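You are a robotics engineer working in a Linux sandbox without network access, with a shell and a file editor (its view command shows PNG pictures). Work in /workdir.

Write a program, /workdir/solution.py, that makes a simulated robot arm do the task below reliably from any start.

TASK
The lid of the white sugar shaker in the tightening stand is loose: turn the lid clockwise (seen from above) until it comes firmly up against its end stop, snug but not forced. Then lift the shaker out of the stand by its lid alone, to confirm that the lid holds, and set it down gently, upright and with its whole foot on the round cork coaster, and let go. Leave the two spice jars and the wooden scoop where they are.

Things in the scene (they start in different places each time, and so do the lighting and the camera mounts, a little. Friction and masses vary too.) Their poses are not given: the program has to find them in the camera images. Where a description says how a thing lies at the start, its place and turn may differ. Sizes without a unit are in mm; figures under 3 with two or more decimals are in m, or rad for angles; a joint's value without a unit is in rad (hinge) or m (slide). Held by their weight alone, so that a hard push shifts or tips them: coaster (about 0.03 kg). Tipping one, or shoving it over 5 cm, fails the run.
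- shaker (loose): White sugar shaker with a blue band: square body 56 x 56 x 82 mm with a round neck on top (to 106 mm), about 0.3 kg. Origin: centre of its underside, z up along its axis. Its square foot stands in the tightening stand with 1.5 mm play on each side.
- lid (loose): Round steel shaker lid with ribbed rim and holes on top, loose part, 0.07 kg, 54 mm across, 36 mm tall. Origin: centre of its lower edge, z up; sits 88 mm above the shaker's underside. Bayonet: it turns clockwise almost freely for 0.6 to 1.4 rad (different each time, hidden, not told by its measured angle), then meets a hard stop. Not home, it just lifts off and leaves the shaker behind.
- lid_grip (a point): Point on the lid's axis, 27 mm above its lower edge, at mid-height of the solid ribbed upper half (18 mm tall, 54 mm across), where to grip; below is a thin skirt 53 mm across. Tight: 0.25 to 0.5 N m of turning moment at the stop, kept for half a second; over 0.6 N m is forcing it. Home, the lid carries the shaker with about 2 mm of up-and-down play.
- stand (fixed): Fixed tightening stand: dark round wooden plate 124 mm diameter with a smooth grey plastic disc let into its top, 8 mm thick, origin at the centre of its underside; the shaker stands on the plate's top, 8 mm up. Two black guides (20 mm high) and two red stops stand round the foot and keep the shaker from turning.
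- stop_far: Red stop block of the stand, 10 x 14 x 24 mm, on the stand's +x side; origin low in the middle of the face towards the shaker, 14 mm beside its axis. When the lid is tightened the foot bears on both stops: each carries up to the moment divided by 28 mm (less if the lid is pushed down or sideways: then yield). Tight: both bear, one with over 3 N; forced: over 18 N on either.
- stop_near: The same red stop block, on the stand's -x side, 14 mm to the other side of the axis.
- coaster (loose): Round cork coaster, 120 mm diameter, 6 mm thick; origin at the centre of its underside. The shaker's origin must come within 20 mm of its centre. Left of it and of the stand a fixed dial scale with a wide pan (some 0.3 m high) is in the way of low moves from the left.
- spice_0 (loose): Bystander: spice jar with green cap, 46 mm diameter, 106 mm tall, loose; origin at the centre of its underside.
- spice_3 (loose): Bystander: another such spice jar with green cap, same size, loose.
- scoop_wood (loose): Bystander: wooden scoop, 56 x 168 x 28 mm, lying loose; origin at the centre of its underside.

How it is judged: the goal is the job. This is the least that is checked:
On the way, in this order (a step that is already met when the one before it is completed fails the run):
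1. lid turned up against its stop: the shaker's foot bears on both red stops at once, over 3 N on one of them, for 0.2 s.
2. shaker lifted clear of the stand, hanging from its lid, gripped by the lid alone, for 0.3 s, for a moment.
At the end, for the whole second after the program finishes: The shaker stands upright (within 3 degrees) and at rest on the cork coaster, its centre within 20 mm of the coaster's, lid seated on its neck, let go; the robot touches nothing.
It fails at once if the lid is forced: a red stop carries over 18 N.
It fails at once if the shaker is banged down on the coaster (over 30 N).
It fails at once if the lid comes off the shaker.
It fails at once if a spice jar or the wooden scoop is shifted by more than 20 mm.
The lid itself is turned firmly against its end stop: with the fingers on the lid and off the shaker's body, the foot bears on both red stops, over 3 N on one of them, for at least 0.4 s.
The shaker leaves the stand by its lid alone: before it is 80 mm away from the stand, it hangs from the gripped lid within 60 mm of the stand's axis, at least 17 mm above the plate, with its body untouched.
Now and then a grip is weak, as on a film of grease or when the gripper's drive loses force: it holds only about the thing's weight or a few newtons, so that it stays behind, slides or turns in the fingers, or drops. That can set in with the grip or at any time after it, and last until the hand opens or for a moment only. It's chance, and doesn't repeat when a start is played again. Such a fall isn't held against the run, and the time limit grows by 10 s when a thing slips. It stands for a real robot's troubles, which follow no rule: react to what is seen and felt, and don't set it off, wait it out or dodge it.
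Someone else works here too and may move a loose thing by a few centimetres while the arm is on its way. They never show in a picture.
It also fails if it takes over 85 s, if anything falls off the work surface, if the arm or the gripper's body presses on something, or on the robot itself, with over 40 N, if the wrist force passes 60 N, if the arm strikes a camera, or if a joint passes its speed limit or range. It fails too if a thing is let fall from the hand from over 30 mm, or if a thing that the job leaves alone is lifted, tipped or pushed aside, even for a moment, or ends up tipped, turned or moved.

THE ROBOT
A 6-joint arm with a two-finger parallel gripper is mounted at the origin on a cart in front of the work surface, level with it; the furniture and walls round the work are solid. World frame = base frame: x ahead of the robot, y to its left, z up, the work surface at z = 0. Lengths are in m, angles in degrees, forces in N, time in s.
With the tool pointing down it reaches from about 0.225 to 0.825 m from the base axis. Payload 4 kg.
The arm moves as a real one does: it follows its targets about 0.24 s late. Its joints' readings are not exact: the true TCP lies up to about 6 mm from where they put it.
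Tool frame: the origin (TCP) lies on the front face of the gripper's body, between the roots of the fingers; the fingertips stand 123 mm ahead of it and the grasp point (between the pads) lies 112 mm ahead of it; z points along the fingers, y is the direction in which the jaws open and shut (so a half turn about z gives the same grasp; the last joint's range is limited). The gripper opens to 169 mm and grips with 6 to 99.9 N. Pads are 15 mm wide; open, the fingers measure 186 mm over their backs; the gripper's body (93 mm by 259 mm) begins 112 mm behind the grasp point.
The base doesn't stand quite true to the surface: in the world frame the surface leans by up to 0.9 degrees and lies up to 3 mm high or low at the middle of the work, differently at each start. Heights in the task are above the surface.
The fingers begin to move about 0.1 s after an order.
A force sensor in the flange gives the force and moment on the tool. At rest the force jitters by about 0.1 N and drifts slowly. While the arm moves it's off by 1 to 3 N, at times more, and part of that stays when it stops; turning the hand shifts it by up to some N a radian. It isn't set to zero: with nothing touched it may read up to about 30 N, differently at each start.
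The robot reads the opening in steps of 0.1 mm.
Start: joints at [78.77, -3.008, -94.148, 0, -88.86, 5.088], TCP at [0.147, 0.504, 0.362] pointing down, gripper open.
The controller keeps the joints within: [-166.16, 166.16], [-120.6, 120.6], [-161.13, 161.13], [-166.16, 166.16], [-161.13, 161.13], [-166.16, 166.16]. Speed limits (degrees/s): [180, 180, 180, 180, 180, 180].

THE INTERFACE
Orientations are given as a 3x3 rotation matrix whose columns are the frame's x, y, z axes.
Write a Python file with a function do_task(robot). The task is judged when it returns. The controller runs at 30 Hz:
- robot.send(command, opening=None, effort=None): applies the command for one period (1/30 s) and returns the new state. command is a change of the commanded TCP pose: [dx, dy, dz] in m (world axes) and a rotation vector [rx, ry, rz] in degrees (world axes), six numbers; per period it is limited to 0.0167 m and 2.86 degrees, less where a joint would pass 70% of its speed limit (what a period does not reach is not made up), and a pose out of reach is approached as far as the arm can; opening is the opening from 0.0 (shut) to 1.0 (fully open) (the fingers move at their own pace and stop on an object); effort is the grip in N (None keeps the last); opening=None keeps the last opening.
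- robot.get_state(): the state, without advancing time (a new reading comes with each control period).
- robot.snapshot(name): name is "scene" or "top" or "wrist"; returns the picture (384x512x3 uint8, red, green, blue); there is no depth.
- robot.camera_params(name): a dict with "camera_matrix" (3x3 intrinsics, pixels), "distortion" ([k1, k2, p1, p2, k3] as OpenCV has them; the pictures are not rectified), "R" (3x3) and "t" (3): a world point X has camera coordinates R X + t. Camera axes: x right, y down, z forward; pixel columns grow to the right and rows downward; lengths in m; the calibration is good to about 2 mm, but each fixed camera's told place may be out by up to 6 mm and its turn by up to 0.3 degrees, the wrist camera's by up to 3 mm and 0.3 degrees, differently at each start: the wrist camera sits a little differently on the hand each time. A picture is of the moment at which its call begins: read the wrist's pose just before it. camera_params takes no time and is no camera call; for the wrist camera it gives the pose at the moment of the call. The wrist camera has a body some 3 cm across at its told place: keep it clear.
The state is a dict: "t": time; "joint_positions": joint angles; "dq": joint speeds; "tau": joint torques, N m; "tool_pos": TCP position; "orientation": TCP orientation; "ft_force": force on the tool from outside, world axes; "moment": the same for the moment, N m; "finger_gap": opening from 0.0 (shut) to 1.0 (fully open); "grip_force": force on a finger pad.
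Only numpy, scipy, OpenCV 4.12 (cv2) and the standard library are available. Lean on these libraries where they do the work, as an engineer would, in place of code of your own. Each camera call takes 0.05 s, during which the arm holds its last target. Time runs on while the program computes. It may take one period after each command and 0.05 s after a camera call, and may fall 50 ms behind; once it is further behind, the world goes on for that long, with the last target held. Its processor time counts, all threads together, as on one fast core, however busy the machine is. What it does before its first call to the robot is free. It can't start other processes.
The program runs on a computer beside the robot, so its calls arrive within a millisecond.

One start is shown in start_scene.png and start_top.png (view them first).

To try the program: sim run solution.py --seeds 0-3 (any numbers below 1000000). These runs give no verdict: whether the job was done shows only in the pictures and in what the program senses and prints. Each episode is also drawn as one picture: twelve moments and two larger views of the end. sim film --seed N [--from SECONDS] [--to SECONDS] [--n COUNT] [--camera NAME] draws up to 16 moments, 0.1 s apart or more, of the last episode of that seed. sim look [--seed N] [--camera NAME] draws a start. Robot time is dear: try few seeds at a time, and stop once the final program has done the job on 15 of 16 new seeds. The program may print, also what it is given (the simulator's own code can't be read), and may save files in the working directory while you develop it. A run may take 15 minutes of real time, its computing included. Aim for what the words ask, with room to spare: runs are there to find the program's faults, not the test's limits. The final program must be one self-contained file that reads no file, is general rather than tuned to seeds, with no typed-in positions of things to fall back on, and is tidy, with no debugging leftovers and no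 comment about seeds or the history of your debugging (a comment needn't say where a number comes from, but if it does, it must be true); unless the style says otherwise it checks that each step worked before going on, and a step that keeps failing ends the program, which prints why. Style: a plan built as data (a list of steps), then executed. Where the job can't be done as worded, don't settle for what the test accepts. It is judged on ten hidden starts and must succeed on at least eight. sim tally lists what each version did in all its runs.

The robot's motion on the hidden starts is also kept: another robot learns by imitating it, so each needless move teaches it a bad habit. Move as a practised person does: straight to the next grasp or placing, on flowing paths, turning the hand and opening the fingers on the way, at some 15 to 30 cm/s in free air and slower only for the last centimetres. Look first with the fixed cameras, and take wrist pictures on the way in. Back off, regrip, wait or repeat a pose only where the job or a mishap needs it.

View /workdir/start_scene.png

View /workdir/start_top.png

```bash
cd /workdir; ls -la; sim --help; sim run --help; sim look --help; sim film --help; nproc; python3 -c "import cv2,scipy,numpy;print(cv2.__version__)"
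```

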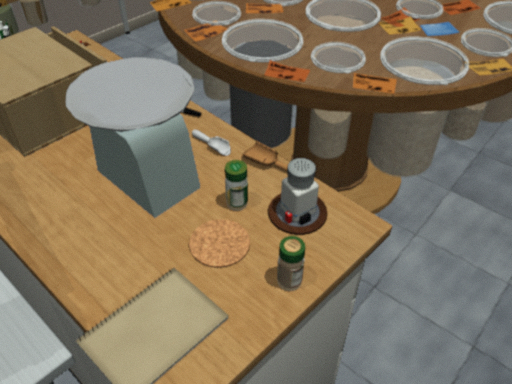

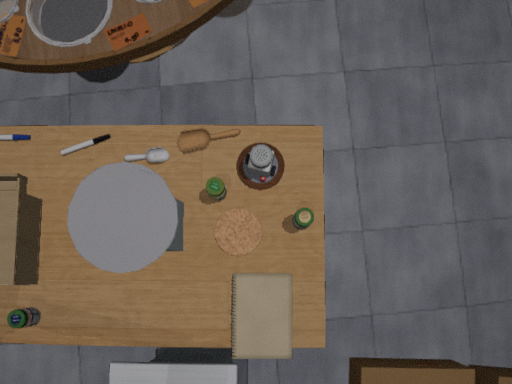

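```text
total 628
drwxr-xr-x  3 agent agent   4096 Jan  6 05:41 .
drwxr-xr-x 23 root  root    4096 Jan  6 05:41 ..
drwxr-xr-x  2 agent agent   4096 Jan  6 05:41 pics
-rw-r--r--  1 agent agent 324906 Jan  1  1970 start_scene.png
-rw-r--r--  1 agent agent 301189 Jan  1  1970 start_top.png
usage: sim [-h] {run,look,film,tally} ...

positional arguments:
  {run,look,film,tally}

options:
  -h, --help            show this help message and exit
usage: sim run [-h] [--seeds SEEDS] [--film] program

positional arguments:
  program

options:
  -h, --help     show this help message and exit
  --seeds SEEDS
  --film
usage: sim look [-h] [--seed SEED] [--camera CAMERA]

options:
  -h, --help       show this help message and exit
  --seed SEED
  --camera CAMERA
usage: sim film [-h] [--seed SEED] [--from START] [--to STOP] [--n N]
                [--camera CAMERA]

options:
  -h, --help       show this help message and exit
  --seed SEED
  --from START
  --to STOP
  --n N
  --camera CAMERA
4
4.12.0
```

```bash
cd /workdir; for s in 0 1 2; do sim look --seed $s; done; sim look --seed 0 --camera wrist;  sim look --seed 0 --camera top; ls -la pics; sim tally
```

```text
picture: /workdir/pics/look_1.png
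picture: /workdir/pics/look_2.png
picture: /workdir/pics/look_3.png
picture: /workdir/pics/look_4.png
picture: /workdir/pics/look_5.png
total 1472
drwxr-xr-x 2 agent agent   4096 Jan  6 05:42 .
drwxr-xr-x 3 agent agent   4096 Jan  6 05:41 ..
-rw-r--r-- 1 agent agent 322133 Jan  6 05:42 look_1.png
-rw-r--r-- 1 agent agent 322879 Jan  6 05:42 look_2.png
-rw-r--r-- 1 agent agent 326762 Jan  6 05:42 look_3.png
-rw-r--r-- 1 agent agent 224645 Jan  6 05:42 look_4.png
-rw-r--r-- 1 agent agent 298207 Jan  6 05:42 look_5.png
no runs yet
```

```bash
cd /workdir; mkdir -p d; cat > grab.py <<'E'
import numpy as np, cv2, pickle, time
def do_task(robot):
    d={'state':robot.get_state()}
    for n in ('top','scene','wrist'):
        d[n+'_p']=robot.camera_params(n); d[n]=robot.snapshot(n)
    pickle.dump(d,open('/workdir/d/s_%d.pkl'%time.time_ns(),'wb'))
    print({k:v for k,v in d.items() if k not in('top','scene','wrist')})
E
sim run grab.py --seeds 0-1; ls d pics
for s in 3 4 5 6 7 8 9 10 11; do sim look --seed $s --camera top; sim look --seed $s --camera scene; done
```

View /workdir/pics/look_4.png

```text
seed 0: ran (1.45 s)
  peaks (forces smoothed over 0.04 s; joint_speed as a share of its limit): {'wrist_N': 0.02, 'joint_speed': 0.0}
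  printed:
    {'state': {'t': 0.0, 'joint_positions': array([ 78.75006704,  -3.00966773, -94.15217326,   0.20131775,
           -88.76272642,   5.07912957]), 'dq': array([ 0.0115272 , -0.01251967, -0.00575148, -0.00555341, -0.00509594,
            0.01092804]), 'tau': array([-7.50995744e-03, -2.49386320e+01,  2.66174852e+01, -1.38393434e+00,
           -5.84868931e-02,  9.82893824e-03]), 'tool_pos': array([0.14682108, 0.50439606, 0.36140134]), 'orientation': array([[ 0.28122563,  0.9596366 , -0.00312263],
           [ 0.95964075, -0.28121934,  0.00230767],
           [ 0.00133638, -0.00364558, -0.99999246]]), 'ft_force': array([  5.13054947,   9.64161358, -16.13571274]), 'moment': array([ 0.24751172, -0.30541968, -0.10314164]), 'grip_force': 0.0, 'finger_gap': 1.0001419446415896}, 'top_p': {'camera_matrix': array([[555.60235483,   0.        , 253.58786154],
           [  0.        , 555.60235483, 195.0913826 ],
           [  0.        ,   0.        ,   1.        ]]), 'distortion': array([-0.11581641,  0.        ,  0.        ,  0.        ,  0.        ]), 'R': array([[ 0.00261957, -0.99997756, -0.00616627],
           [-0.98815965, -0.00164256, -0.15342035],
           [ 0.15340678,  0.00649515, -0.98814178]]), 't': array([-0.17319917,  0.5709845 ,  1.32906803])}, 'scene_p': {'camera_matrix': array([[517.05951418,   0.        , 261.74945797],
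           [  0.        , 517.05951418, 192.95761739],
           [  0.        ,   0.        ,   1.        ]]), 'distortion': array([0.00304702, 0.        , 0.        , 0.        , 0.        ]), 'R': array([[ 0.67477963, -0.73736714, -0.03101871],
           [-0.53546081, -0.46022137, -0.70815112],
           [ 0.50789189,  0.49445525, -0.70537921]]), 't': array([-0.50709842,  0.26352594,  0.8697062 ])}, 'wrist_p': {'camera_matrix': array([[399.07690036,   0.        , 252.5394607 ],
           [  0.        , 399.07690036, 192.95535938],
           [  0.        ,   0.        ,   1.        ]]), 'distortion': array([0.00876442, 0.        , 0.        , 0.        , 0.        ]), 'R': array([[ 0.95969232, -0.28103211, -0.00340672],
           [-0.27493019, -0.9412333 ,  0.19619699],
           [-0.05834417, -0.18735214, -0.98055858]]), 't': array([-0.02093827,  0.48898781,  0.56916224])}}
seed 1: ran (1.45 s)
  peaks (forces smoothed over 0.04 s; joint_speed as a share of its limit): {'wrist_N': 0.04, 'joint_speed': 0.0}
  printed:
    {'state': {'t': 0.0, 'joint_positions': array([ 78.85701682,  -2.86615505, -94.15257253,   0.19581049,
           -88.76317897,   5.00359039]), 'dq': array([6.93158471e-04, 5.78695112e-03, 8.90504991e-03, 8.43199057e-05,
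           1.57158311e-02, 2.57510649e-02]), 'tau': array([-2.33992255e-01, -2.04594968e+01,  2.66772657e+01, -1.38472503e+00,
            6.64845649e-03,  2.60225515e-02]), 'tool_pos': array([0.14596508, 0.50497129, 0.36009126]), 'orientation': array([[ 2.78165778e-01,  9.60526633e-01, -3.51958539e-03],
           [ 9.60532380e-01, -2.78168134e-01, -1.88862485e-04],
           [-1.16044395e-03, -3.32814065e-03, -9.99993788e-01]]), 'ft_force': array([ 1.37520812, -9.34799127, -4.16503048]), 'moment': array([-0.10030071,  0.03525469, -0.10265034]), 'grip_force': 0.0, 'finger_gap': 1.0001419446415896}, 'top_p': {'camera_matrix': array([[555.60235483,   0.        , 253.58786154],
           [  0.        , 555.60235483, 195.0913826 ],
           [  0.        ,   0.        ,   1.        ]]), 'distortion': array([-0.11581641,  0.        ,  0.        ,  0.        ,  0.        ]), 'R': array([[-0.01910101, -0.99980367,  0.00527028],
           [-0.99294883,  0.0183527 , -0.11711448],
           [ 0.11699476, -0.00747012, -0.99310444]]), 't': array([-0.17885352,  0.54146526,  1.33954753])}, 'scene_p': {'camera_matrix': array([[517.05951418,   0.        , 261.74945797],
           [  0.        , 517.05951418, 192.95761739],
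           [  0.        ,   0.        ,   1.        ]]), 'distortion': array([0.00304702, 0.        , 0.        , 0.        , 0.        ]), 'R': array([[ 0.68098994, -0.7322081 , -0.01113545],
           [-0.52438666, -0.47697877, -0.70534381],
           [ 0.51114708,  0.48617132, -0.7087779 ]]), 't': array([-0.5181399 ,  0.28242794,  0.84824886])}, 'wrist_p': {'camera_matrix': array([[399.07690036,   0.        , 252.5394607 ],
           [  0.        , 399.07690036, 192.95535938],
           [  0.        ,   0.        ,   1.        ]]), 'distortion': array([0.00876442, 0.        , 0.        , 0.        , 0.        ]), 'R': array([[ 0.9605858 , -0.27796638, -0.00309997],
           [-0.27183722, -0.94162013,  0.19863548],
           [-0.05813298, -0.18996374, -0.98006854]]), 't': array([-0.02174642,  0.48841742,  0.56905377])}}
2 run
d:
s_1799214153422716500.pkl
s_1799214153714547878.pkl

pics:
look_1.png
look_2.png
look_3.png
look_4.png
look_5.png
picture: /workdir/pics/look_6.png
picture: /workdir/pics/look_7.png
picture: /workdir/pics/look_8.png
picture: /workdir/pics/look_9.png
picture: /workdir/pics/look_10.png
picture: /workdir/pics/look_11.png
picture: /workdir/pics/look_12.png
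picture: /workdir/pics/look_13.png
picture: /workdir/pics/look_14.png
picture: /workdir/pics/look_15.png
picture: /workdir/pics/look_16.png
picture: /workdir/pics/look_17.png
picture: /workdir/pics/look_18.png
picture: /workdir/pics/look_19.png
picture: /workdir/pics/look_20.png
picture: /workdir/pics/look_21.png
picture: /workdir/pics/look_22.png
picture: /workdir/pics/look_23.png
```

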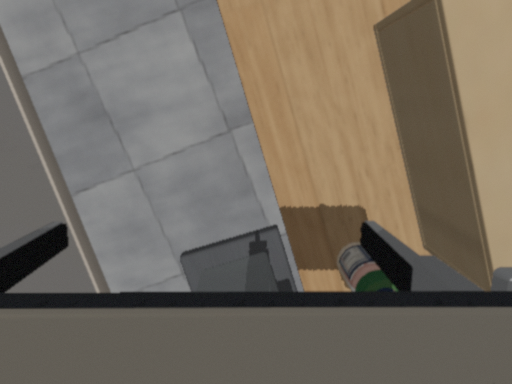

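```bash
cd /workdir; python3 -c "
import cv2,numpy as np
T=[cv2.imread('pics/look_%d.png'%i) for i in range(6,24,2)]
S=[cv2.imread('pics/look_%d.png'%i) for i in range(7,24,2)]
print(T[0].shape)
def m(L): return np.vstack([np.hstack(L[i:i+3]) for i in (0,3,6)])
cv2.imwrite('d/T.png',m([cv2.resize(t[90:350,40:380],None,fx=1.7,fy=1.7,interpolation=cv2.INTER_CUBIC) for t in T]));cv2.imwrite('d/S.png',m([cv2.resize(t[60:330,60:410],None,fx=1.7,fy=1.7,interpolation=cv2.INTER_CUBIC) for t in S]))"
```

View /workdir/d/T.png

View /workdir/d/S.png

```text
(384, 512, 3)
```

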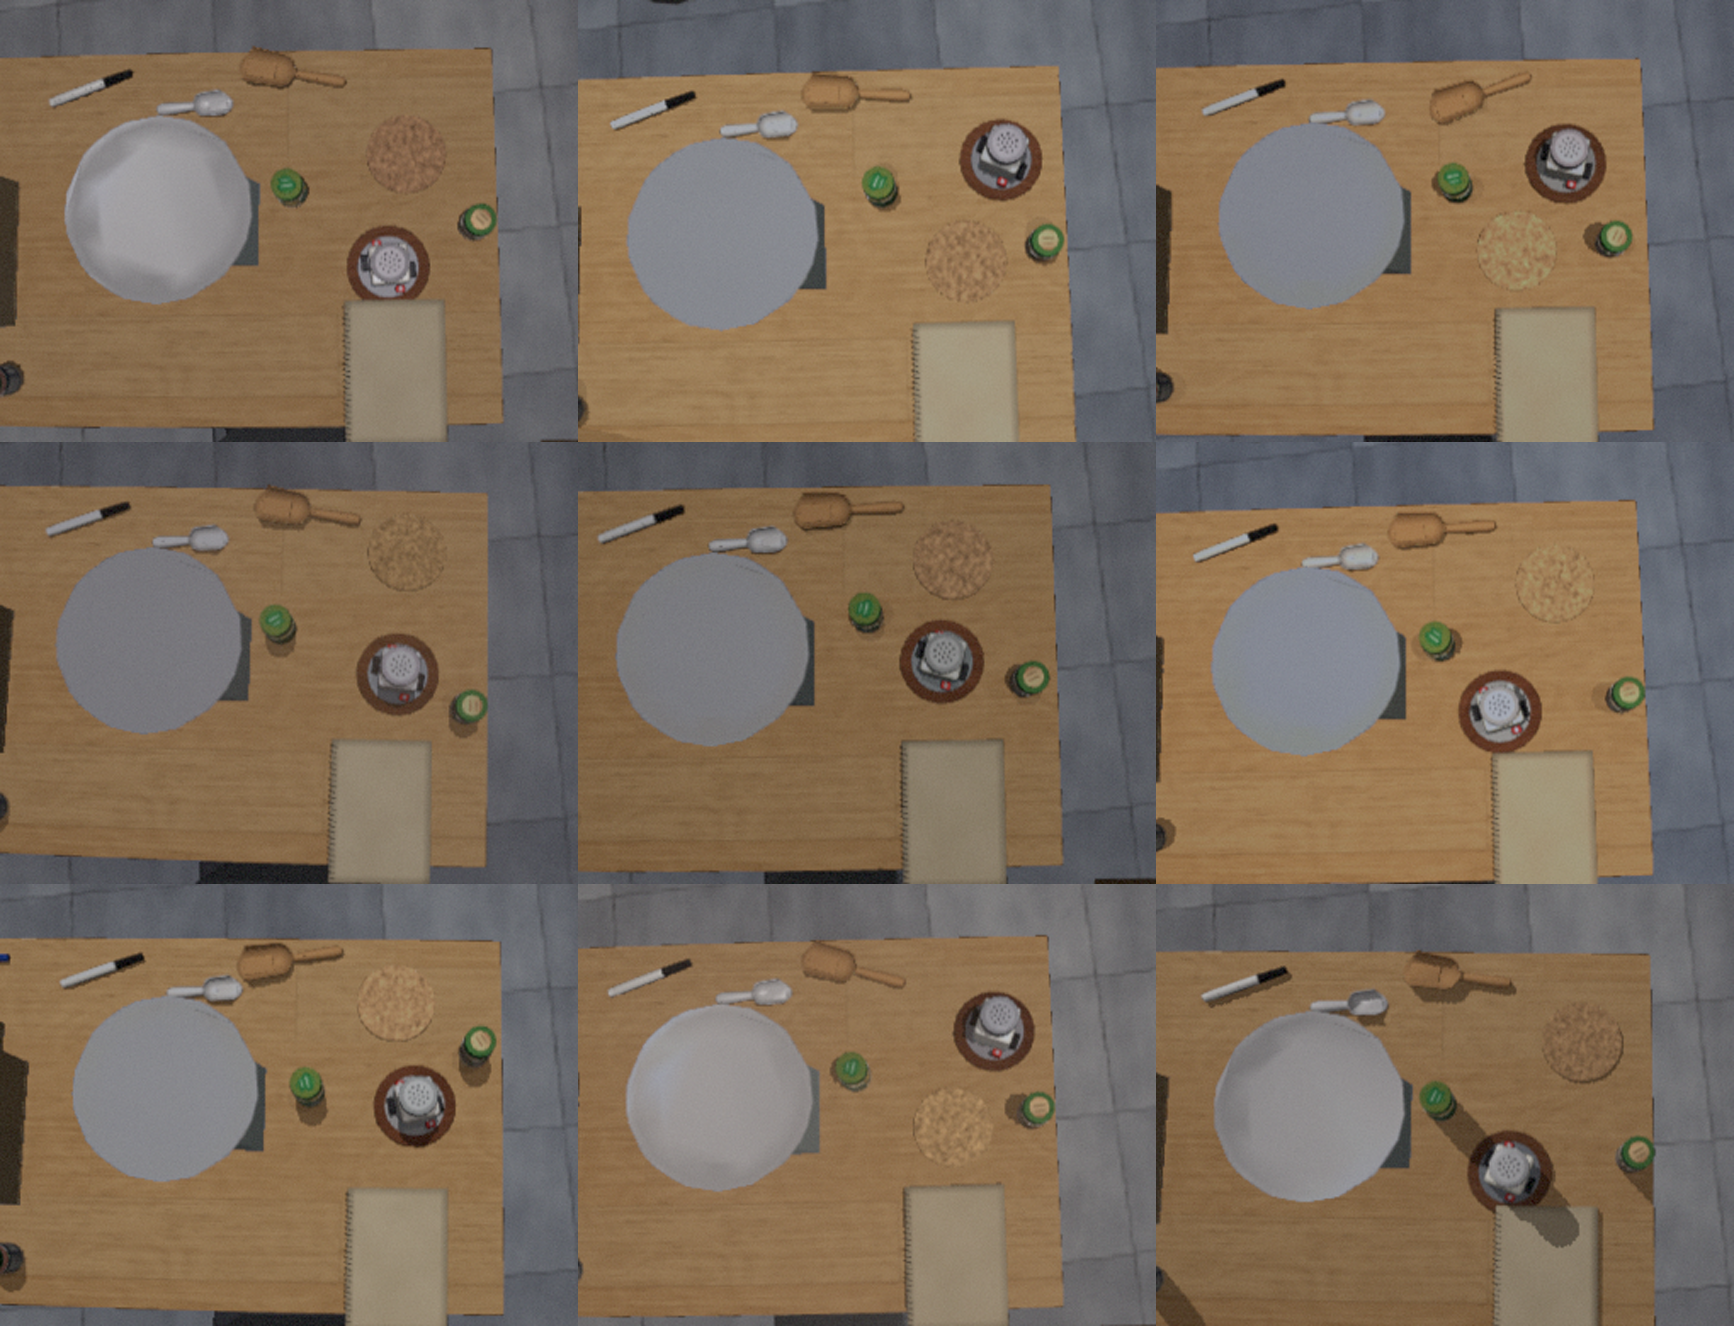

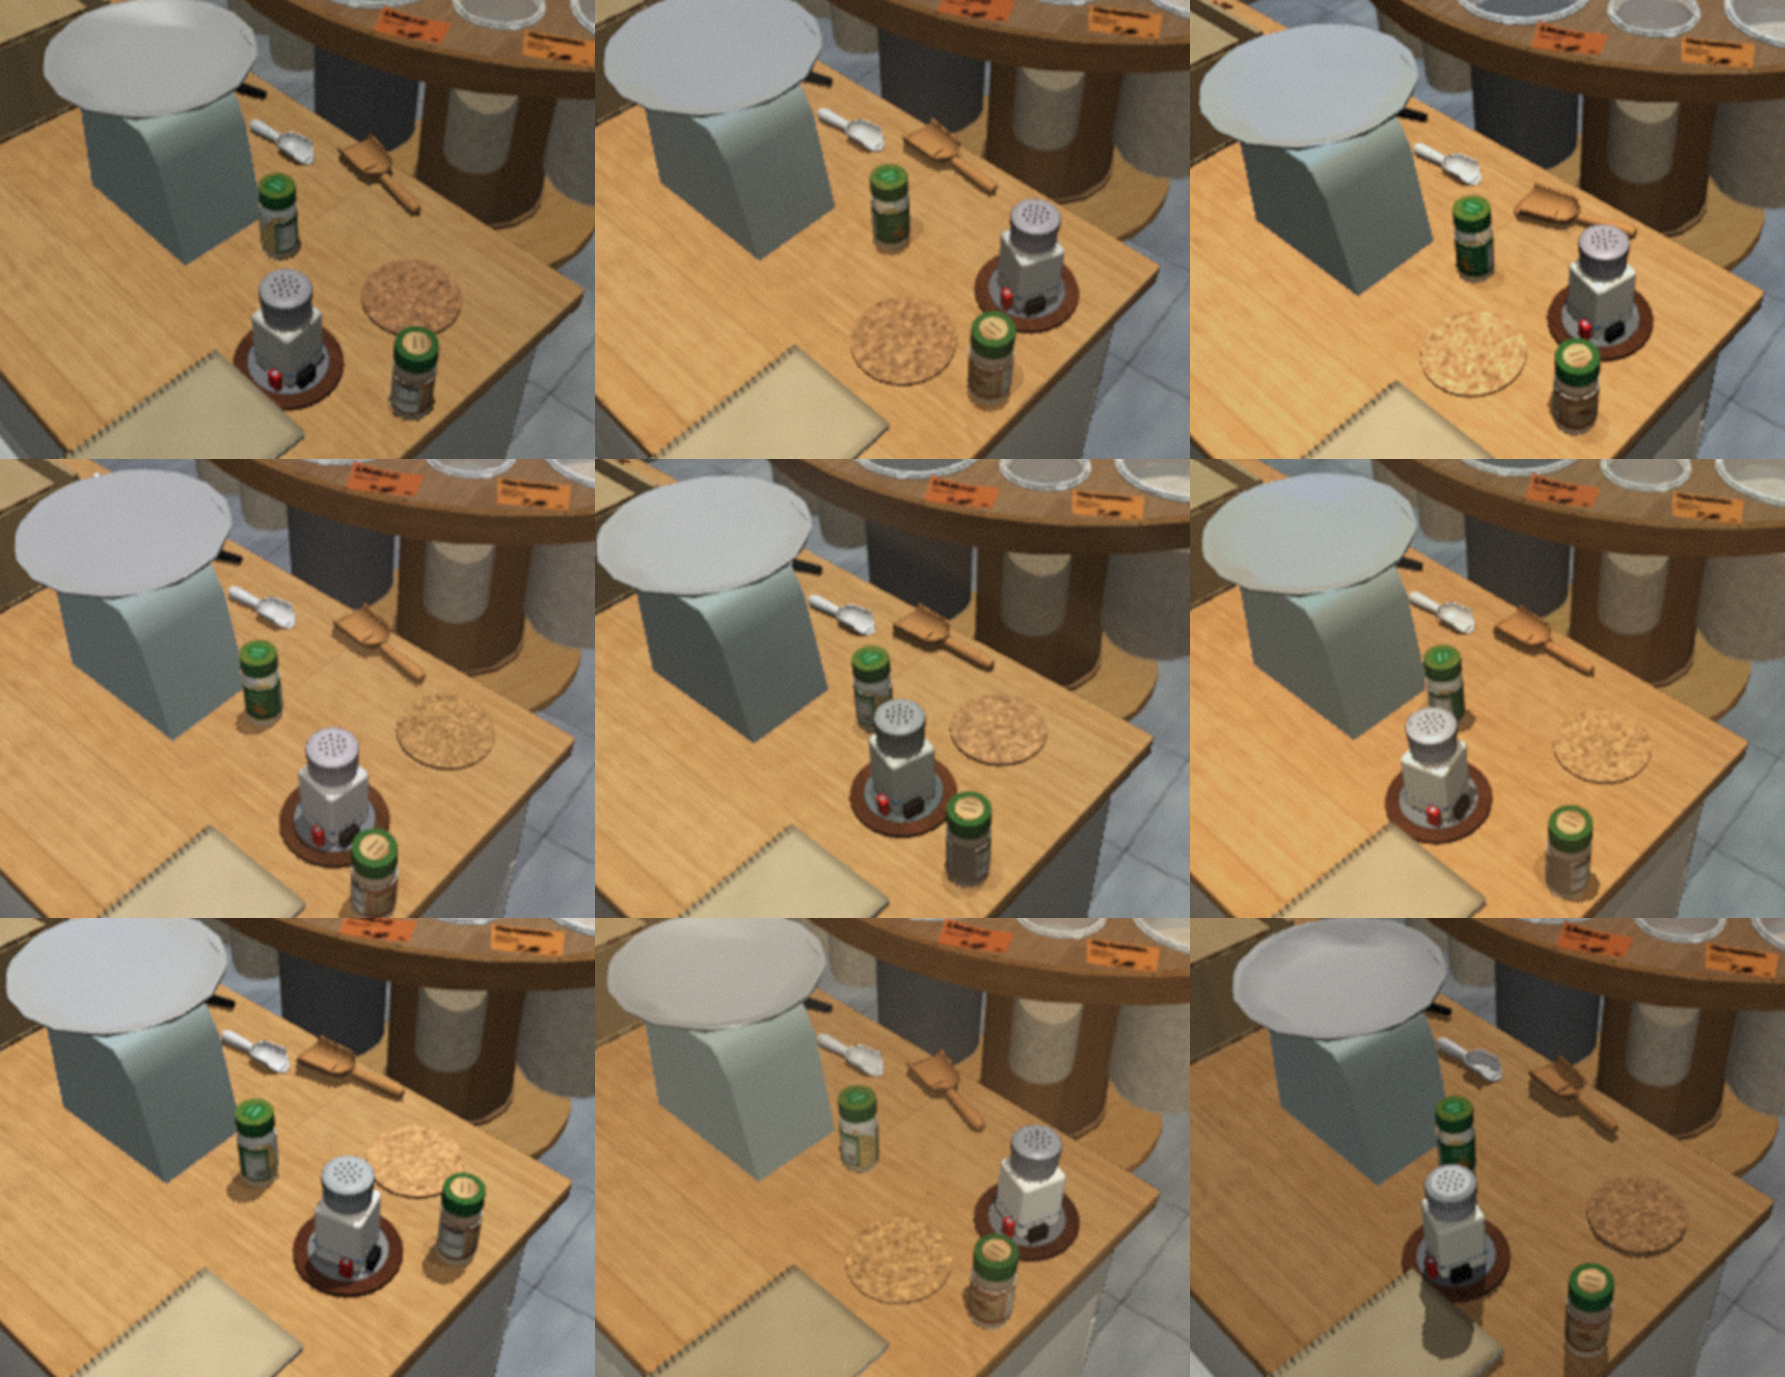

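```bash
cd /workdir; sed -i '/print/d' grab.py; sim run grab.py --seeds 2-13 | tail -3; cat > u.py <<'E'
import numpy as np, cv2, pickle, glob
D=[pickle.load(open(f,'rb')) for f in sorted(glob.glob('d/s_*.pkl'))]
def ortho(img,p,z,x0,x1,y0,y1,res):
    xs=np.arange(x1,x0,-res); ys=np.arange(y1,y0,-res)
    X,Y=np.meshgrid(xs,ys,indexing='ij')
    P=np.stack([X,Y,np.full_like(X,z)],-1).reshape(-1,3)
    uv=cv2.projectPoints(P,cv2.Rodrigues(p['R'])[0],p['t'],p['camera_matrix'],p['distortion'])[0].reshape(X.shape+(2,)).astype('f4')
    return cv2.remap(img,uv,None,cv2.INTER_CUBIC)
E
python3 -c "
from u import *
for n in('top','scene','wrist'):
  p=D[0][n+'_p'];print(n,-p['R'].T@p['t'])
s=D[0]['state'];p=D[0]['wrist_p'];print(s['orientation'].T@(-p['R'].T@p['t']-s['tool_pos']), s['orientation'].T@p['R'].T)
o=ortho(D[0]['top'],D[0]['top_p'],0,0.1,0.9,-0.5,0.7,.001)
for k in range(0,1200,100):
  cv2.line(o,(k,0),(k,800),(255,0,0));cv2.putText(o,'%.1f'%(.7-k/1000),(k,15),0,.5,(255,255,0))
  cv2.line(o,(0,k),(1200,k),(255,0,0));cv2.putText(o,'%.1f'%(.9-k/1000),(0,k),0,.5,(255,255,0))
cv2.imwrite('d/o.png',o[...,::-1])
# triangulate pan
"
```

View /workdir/d/o.png

```text
seed 13: ran (1.45 s)
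  peaks (forces smoothed over 0.04 s; joint_speed as a share of its limit): {'wrist_N': 0.05, 'joint_speed': 0.0}
12 run
top [ 0.36078951 -0.1808899   1.3998403 ]
scene [ 0.04157077 -0.68266824  0.78435933]
wrist [0.1877391  0.56100105 0.46208765]
[ 0.06596221  0.02298095 -0.1006827 ] [[ 1.95664079e-04 -9.80301051e-01 -1.97509016e-01]
 [ 9.99999952e-01  1.44683741e-04  2.72546776e-04]
 [-2.38601548e-04 -1.97509060e-01  9.80301032e-01]]
```

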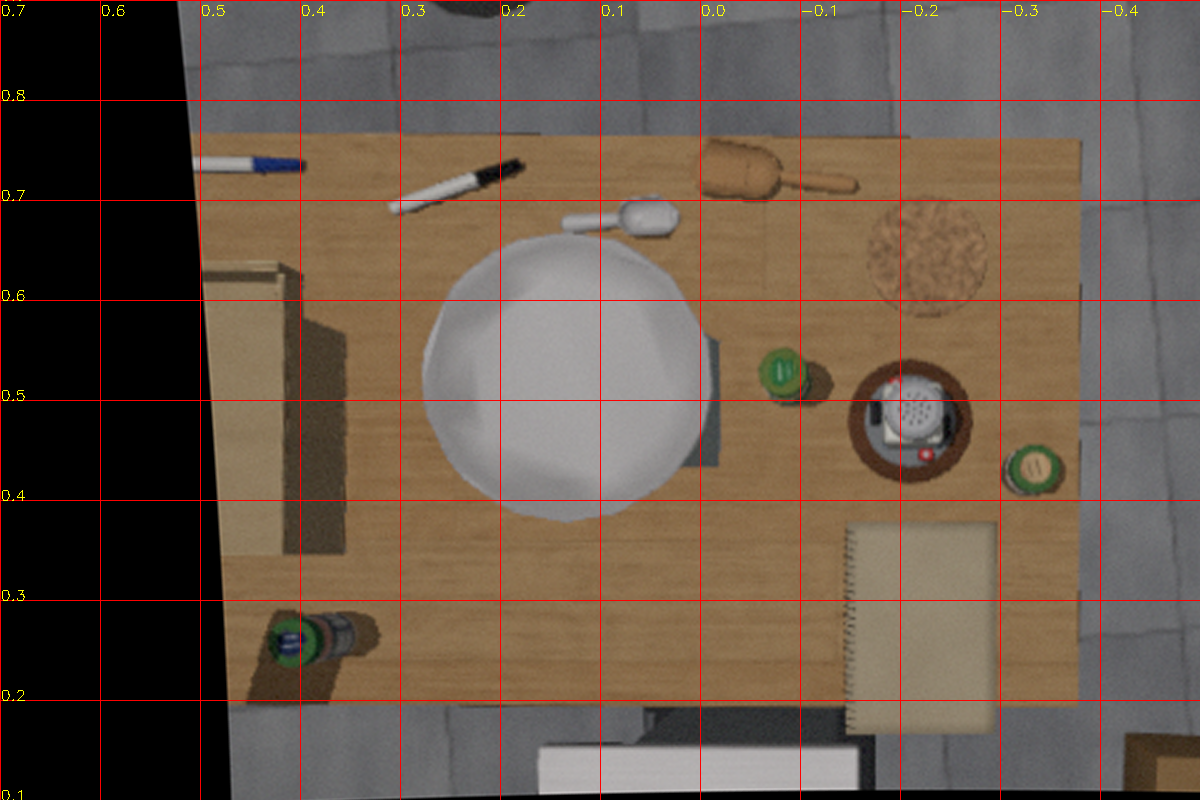

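```bash
cd /workdir; cat > p1.py <<'E'
from u import *
from scipy.optimize import least_squares
def back(p,uv,z):
    n=cv2.undistortPoints(np.array(uv,'f8').reshape(-1,1,2),p['camera_matrix'],p['distortion']).reshape(-1,2)
    d=np.c_[n,np.ones(len(n))]@p['R']; c=-p['R'].T@p['t']
    return c+d*((z-c[2])/d[:,2])[:,None]
def fit(P):
    A=np.c_[2*P,np.ones(len(P))];s=np.linalg.lstsq(A,(P**2).sum(1),rcond=None)[0]
    r=least_squares(lambda q:np.hypot(*(P-q[:2]).T)-q[2],[s[0],s[1],np.sqrt(s[2]+s[0]**2+s[1]**2)],loss='cauchy',f_scale=.002)
    return r.x
for d in D[:6]:
  C={}
  for n,seed in(('top',(120,215)),('scene',(130,90))):
    h=cv2.cvtColor(cv2.GaussianBlur(d[n],(0,0),.8),cv2.COLOR_RGB2HSV)
    v=h[seed[1],seed[0],2]
    m=((h[...,1]<50)&(h[...,2]>v*.75)).astype('u1');m=cv2.morphologyEx(m,cv2.MORPH_OPEN,np.ones((7,7)))
    _,l=cv2.connectedComponents(m)
    C[n]=max(cv2.findContours((l==l[seed[1],seed[0]]).astype('u1'),0,1)[0],key=len)[:,0]
  z=min(np.arange(.2,.35,.002),key=lambda z:np.linalg.norm(fit(back(d['top_p'],C['top'],z)[:,:2])[:2]-fit(back(d['scene_p'],C['scene'],z)[:,:2])[:2]))
  print(z,[fit(back(d[n+'_p'],C[n],z)[:,:2]).round(3) for n in C])
rows=[]
for d in D:
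    o=ortho(d['top'],d['top_p'],0.006,0.3,0.8,-0.45,0.05,.002).astype('f4')
    g=cv2.cvtColor(o,cv2.COLOR_RGB2GRAY)
    L=np.log(g+5); hp=cv2.GaussianBlur(L,(0,0),.8)-cv2.GaussianBlur(L,(0,0),2.5)
    hsv=cv2.cvtColor(o/255,cv2.COLOR_RGB2HSV)
    rows.append(np.vstack([o,np.dstack([np.abs(hp)*4000]*3),np.dstack([(hsv[...,0]+20)%360*4]*3),np.dstack([hsv[...,1]*255]*3)]))
cv2.imwrite('d/o.png',np.clip(np.hstack(rows[:7]),0,255)[...,::-1].astype('u1'))
E
python3 p1.py
```

View /workdir/d/o.png

```text
0.24600000000000005 [array([0.495, 0.079, 0.117]), array([0.493, 0.08 , 0.12 ])]
0.23800000000000004 [array([0.489, 0.087, 0.117]), array([0.497, 0.081, 0.117])]
0.23600000000000004 [array([0.487, 0.076, 0.118]), array([0.485, 0.078, 0.118])]
0.24200000000000005 [array([0.49 , 0.076, 0.117]), array([0.491, 0.076, 0.118])]
0.24400000000000005 [array([0.488, 0.08 , 0.117]), array([0.487, 0.08 , 0.117])]
0.24000000000000005 [array([0.495, 0.08 , 0.118]), array([0.489, 0.084, 0.12 ])]
```

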